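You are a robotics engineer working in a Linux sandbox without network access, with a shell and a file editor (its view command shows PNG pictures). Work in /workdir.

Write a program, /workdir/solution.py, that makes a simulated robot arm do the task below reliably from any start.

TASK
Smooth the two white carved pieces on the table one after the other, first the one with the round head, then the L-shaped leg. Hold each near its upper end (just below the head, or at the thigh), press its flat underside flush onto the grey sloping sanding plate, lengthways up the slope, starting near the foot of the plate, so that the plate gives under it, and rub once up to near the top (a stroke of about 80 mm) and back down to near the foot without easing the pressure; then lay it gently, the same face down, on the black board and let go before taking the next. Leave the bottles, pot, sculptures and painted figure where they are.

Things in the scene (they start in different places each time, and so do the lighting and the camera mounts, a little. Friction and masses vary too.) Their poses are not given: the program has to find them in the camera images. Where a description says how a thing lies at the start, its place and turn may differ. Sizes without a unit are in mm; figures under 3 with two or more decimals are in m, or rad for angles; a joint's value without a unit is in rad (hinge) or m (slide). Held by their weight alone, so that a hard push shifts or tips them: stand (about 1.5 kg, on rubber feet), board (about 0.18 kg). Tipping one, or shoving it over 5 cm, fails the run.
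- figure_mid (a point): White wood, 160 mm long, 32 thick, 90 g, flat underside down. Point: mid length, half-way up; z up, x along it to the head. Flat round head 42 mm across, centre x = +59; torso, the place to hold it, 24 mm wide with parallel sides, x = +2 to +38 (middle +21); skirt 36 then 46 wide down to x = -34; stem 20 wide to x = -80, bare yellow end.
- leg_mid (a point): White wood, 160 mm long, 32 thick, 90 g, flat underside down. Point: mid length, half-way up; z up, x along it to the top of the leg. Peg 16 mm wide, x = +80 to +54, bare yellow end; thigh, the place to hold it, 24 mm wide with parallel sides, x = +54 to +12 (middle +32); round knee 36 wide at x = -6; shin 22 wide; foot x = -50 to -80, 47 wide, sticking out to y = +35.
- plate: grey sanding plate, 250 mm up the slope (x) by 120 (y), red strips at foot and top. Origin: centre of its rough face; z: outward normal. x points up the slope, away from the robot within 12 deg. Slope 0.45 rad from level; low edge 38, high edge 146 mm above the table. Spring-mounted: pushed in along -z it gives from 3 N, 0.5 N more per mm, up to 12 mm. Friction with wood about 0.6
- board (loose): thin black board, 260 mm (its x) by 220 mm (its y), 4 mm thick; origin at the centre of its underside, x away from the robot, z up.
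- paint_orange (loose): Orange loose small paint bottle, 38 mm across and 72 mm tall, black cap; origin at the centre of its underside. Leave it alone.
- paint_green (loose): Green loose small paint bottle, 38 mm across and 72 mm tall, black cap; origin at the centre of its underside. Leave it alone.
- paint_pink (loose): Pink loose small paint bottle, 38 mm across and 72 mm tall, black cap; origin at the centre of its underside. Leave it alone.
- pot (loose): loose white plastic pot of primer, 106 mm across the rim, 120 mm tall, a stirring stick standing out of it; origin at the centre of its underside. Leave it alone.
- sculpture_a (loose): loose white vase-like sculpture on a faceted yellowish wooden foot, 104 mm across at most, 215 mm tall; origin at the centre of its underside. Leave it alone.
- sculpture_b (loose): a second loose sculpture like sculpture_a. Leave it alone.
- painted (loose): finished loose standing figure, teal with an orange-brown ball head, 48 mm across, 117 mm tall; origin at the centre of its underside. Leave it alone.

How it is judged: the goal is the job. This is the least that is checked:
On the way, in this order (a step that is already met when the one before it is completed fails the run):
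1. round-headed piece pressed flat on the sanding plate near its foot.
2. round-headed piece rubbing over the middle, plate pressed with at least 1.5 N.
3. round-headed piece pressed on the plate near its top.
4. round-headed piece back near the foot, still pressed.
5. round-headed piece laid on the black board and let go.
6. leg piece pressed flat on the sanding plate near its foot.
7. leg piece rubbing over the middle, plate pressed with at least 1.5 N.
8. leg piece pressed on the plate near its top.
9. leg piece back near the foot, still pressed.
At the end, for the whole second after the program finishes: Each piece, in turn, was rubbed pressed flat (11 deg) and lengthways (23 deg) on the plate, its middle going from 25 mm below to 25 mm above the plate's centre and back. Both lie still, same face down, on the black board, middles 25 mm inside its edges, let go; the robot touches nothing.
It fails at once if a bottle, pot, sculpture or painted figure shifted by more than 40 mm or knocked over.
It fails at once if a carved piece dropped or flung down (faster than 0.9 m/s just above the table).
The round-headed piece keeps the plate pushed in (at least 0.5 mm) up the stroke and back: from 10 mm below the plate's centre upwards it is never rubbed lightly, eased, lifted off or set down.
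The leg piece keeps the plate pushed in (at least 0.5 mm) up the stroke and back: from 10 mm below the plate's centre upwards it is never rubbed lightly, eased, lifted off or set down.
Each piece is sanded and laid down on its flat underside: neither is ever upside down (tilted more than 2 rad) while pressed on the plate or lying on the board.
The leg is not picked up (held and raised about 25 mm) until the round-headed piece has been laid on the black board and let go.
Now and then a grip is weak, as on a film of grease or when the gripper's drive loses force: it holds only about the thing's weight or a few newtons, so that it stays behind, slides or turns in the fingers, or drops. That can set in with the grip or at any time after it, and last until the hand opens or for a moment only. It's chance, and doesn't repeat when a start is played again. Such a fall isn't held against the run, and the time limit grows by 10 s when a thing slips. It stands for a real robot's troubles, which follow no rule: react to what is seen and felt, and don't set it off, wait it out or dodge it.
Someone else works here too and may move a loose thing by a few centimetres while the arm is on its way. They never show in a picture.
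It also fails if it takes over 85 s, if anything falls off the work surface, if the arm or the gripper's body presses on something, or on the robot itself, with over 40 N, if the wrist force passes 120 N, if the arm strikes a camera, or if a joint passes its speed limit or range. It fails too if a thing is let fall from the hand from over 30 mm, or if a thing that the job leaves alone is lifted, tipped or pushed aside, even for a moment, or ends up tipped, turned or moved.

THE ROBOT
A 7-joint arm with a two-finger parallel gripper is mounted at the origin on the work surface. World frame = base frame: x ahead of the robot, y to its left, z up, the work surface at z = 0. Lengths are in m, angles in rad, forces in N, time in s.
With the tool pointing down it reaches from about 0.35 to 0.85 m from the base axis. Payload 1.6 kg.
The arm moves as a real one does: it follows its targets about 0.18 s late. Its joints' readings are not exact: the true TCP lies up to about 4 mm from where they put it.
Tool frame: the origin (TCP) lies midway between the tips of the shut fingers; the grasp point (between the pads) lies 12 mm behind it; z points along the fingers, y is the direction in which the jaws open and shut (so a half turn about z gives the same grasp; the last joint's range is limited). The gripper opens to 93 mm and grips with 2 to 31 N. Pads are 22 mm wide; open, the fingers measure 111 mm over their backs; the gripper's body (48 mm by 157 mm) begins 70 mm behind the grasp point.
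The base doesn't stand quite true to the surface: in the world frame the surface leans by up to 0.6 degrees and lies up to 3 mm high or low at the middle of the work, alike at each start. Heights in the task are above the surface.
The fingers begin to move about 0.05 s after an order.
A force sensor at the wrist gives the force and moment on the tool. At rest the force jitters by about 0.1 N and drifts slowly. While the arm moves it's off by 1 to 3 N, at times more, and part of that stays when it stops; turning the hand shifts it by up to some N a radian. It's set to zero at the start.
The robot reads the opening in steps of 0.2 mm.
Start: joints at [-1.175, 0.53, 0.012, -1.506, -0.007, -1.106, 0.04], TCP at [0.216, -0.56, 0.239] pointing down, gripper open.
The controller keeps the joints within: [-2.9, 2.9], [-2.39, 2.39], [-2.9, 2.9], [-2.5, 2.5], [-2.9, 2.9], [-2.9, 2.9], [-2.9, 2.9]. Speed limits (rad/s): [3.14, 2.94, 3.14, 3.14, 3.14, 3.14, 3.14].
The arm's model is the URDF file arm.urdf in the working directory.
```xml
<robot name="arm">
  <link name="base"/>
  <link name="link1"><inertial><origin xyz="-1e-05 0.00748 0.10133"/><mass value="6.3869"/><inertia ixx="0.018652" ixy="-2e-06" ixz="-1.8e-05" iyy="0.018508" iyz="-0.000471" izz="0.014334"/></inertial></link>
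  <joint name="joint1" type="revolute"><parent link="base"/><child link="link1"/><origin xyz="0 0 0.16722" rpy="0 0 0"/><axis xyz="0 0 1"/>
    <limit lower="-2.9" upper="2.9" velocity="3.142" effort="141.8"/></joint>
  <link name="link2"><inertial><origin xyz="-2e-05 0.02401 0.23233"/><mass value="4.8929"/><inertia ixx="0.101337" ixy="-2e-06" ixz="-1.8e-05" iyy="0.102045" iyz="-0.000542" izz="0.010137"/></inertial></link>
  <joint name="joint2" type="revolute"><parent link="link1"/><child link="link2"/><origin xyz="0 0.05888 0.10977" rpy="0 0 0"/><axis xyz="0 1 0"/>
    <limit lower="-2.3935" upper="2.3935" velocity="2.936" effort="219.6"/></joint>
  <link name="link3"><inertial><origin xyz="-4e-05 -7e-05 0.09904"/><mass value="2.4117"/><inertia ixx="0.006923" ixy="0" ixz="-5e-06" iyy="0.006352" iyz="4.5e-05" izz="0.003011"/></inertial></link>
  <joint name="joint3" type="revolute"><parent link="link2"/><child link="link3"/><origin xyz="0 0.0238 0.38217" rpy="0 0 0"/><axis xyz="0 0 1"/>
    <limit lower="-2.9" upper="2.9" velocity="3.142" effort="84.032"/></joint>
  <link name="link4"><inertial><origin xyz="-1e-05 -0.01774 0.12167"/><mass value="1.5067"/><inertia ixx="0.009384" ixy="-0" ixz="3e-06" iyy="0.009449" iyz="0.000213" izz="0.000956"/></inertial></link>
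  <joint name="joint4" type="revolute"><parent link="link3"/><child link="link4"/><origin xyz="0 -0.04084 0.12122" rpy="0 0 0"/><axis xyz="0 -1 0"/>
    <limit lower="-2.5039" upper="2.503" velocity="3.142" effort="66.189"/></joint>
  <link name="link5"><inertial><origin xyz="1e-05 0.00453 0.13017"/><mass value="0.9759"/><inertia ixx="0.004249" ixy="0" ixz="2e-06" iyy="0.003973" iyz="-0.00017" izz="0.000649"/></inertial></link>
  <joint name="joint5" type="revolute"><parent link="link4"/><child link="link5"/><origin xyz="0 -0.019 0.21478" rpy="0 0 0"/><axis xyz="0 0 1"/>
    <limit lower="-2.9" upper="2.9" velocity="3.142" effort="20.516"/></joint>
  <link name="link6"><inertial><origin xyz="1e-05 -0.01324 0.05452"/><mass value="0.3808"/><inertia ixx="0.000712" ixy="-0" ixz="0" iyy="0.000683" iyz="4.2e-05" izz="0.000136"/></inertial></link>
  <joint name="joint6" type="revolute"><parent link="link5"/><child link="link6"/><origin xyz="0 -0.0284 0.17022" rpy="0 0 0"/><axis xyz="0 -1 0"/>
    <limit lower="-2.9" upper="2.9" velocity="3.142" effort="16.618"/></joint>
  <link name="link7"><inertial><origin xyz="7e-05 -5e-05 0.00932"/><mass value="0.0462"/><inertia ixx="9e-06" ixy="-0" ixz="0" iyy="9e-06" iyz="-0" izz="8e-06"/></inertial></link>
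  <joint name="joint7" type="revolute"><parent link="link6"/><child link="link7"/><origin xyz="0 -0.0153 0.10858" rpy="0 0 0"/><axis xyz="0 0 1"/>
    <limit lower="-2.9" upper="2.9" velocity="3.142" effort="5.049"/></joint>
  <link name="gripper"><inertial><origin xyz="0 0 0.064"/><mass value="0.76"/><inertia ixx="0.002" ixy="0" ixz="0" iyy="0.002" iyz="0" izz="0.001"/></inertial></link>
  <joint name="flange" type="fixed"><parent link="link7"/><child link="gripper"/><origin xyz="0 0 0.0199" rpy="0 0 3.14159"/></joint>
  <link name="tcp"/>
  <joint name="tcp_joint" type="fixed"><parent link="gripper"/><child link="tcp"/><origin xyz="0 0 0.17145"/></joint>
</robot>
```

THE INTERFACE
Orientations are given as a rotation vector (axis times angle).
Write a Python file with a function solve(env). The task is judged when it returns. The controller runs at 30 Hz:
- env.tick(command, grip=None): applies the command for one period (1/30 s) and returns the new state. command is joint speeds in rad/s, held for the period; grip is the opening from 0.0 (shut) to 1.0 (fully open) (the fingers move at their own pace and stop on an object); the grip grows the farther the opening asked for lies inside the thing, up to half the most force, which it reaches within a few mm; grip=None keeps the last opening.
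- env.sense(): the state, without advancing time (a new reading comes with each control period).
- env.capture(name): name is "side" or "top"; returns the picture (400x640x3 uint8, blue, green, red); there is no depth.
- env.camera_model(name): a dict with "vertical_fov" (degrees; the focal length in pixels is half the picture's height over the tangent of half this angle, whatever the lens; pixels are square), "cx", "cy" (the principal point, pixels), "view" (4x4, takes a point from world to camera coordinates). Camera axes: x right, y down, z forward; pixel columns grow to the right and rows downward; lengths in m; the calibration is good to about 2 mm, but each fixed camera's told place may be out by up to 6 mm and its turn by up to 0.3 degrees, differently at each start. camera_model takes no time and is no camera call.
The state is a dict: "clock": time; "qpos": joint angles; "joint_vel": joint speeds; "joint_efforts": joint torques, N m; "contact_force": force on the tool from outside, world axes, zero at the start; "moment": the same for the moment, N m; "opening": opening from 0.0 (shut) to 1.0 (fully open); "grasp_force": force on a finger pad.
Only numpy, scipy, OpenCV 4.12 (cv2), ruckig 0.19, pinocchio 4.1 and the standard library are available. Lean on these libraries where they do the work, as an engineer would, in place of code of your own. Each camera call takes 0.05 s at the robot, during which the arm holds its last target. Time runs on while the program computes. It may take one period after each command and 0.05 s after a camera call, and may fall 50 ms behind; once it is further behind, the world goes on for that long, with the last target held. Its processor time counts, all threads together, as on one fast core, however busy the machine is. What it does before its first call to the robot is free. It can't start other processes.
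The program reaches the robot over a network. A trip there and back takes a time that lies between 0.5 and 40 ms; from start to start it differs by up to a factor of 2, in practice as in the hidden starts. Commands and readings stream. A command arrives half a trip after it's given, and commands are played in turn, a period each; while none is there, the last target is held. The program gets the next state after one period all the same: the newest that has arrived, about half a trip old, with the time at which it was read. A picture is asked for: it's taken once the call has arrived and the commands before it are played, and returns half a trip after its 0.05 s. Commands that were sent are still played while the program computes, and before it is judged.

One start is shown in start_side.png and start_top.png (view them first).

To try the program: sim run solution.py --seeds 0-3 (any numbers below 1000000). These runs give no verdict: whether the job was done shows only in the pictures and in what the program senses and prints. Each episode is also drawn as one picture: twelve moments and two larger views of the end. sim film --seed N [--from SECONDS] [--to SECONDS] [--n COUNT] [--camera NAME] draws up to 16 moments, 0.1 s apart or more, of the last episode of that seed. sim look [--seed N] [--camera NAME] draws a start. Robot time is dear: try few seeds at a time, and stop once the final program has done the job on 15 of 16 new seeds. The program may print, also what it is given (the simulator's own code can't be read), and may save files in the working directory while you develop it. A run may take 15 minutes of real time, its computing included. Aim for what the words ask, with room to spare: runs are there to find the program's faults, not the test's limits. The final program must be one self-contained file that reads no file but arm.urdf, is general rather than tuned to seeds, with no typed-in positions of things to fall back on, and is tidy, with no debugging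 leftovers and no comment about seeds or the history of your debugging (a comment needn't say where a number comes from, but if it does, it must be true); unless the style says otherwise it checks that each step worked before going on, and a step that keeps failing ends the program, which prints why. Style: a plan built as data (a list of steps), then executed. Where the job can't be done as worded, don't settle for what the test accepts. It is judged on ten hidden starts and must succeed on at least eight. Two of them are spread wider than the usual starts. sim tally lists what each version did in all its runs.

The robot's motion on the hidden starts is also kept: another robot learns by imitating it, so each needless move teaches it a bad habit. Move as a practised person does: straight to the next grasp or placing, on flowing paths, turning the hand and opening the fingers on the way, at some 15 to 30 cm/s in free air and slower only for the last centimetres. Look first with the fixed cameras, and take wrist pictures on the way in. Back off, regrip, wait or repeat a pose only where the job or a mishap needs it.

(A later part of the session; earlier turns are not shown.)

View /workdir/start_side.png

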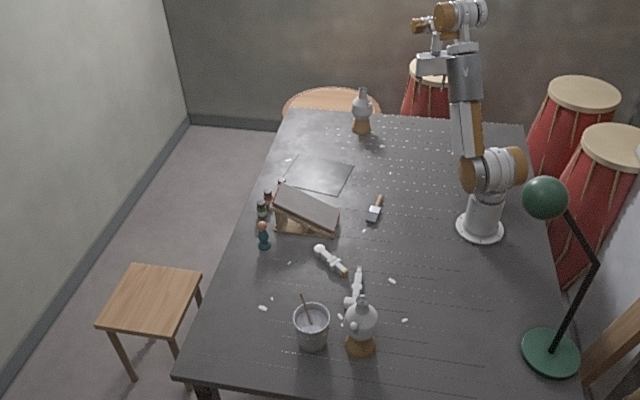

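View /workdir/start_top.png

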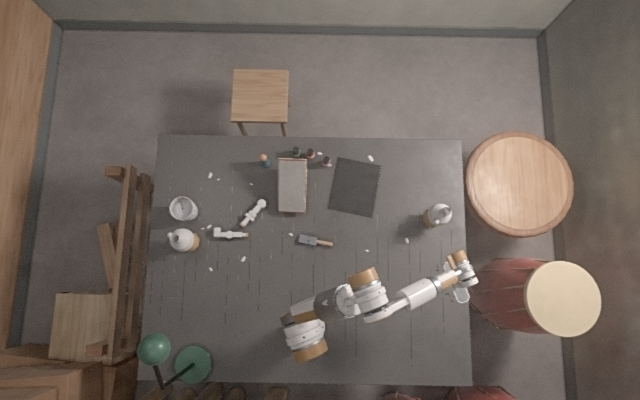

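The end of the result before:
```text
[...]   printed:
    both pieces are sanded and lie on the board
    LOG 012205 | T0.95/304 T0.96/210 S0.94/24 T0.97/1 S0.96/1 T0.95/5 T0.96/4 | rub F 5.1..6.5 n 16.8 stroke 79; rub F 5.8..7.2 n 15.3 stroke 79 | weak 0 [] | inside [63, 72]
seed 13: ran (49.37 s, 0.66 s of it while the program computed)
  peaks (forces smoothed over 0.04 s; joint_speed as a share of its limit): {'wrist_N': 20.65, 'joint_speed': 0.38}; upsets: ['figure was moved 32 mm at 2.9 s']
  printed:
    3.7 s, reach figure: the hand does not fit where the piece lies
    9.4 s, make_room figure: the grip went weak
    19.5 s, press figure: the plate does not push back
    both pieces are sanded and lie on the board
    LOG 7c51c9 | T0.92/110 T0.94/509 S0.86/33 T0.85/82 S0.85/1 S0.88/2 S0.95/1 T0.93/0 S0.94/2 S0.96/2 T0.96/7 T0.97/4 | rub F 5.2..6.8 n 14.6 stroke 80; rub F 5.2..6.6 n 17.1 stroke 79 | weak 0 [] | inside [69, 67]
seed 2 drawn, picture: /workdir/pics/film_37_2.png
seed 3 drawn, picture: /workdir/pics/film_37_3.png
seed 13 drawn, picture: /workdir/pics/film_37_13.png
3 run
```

View /workdir/pics/film_37_13.png

```bash
cd /workdir; python3 dev/plot.py 7c51c9 2 26 /tmp/a.png; python3 dev/plot.py 012205 0 17 /tmp/b.png
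```

View /tmp/a.png

View /tmp/b.png

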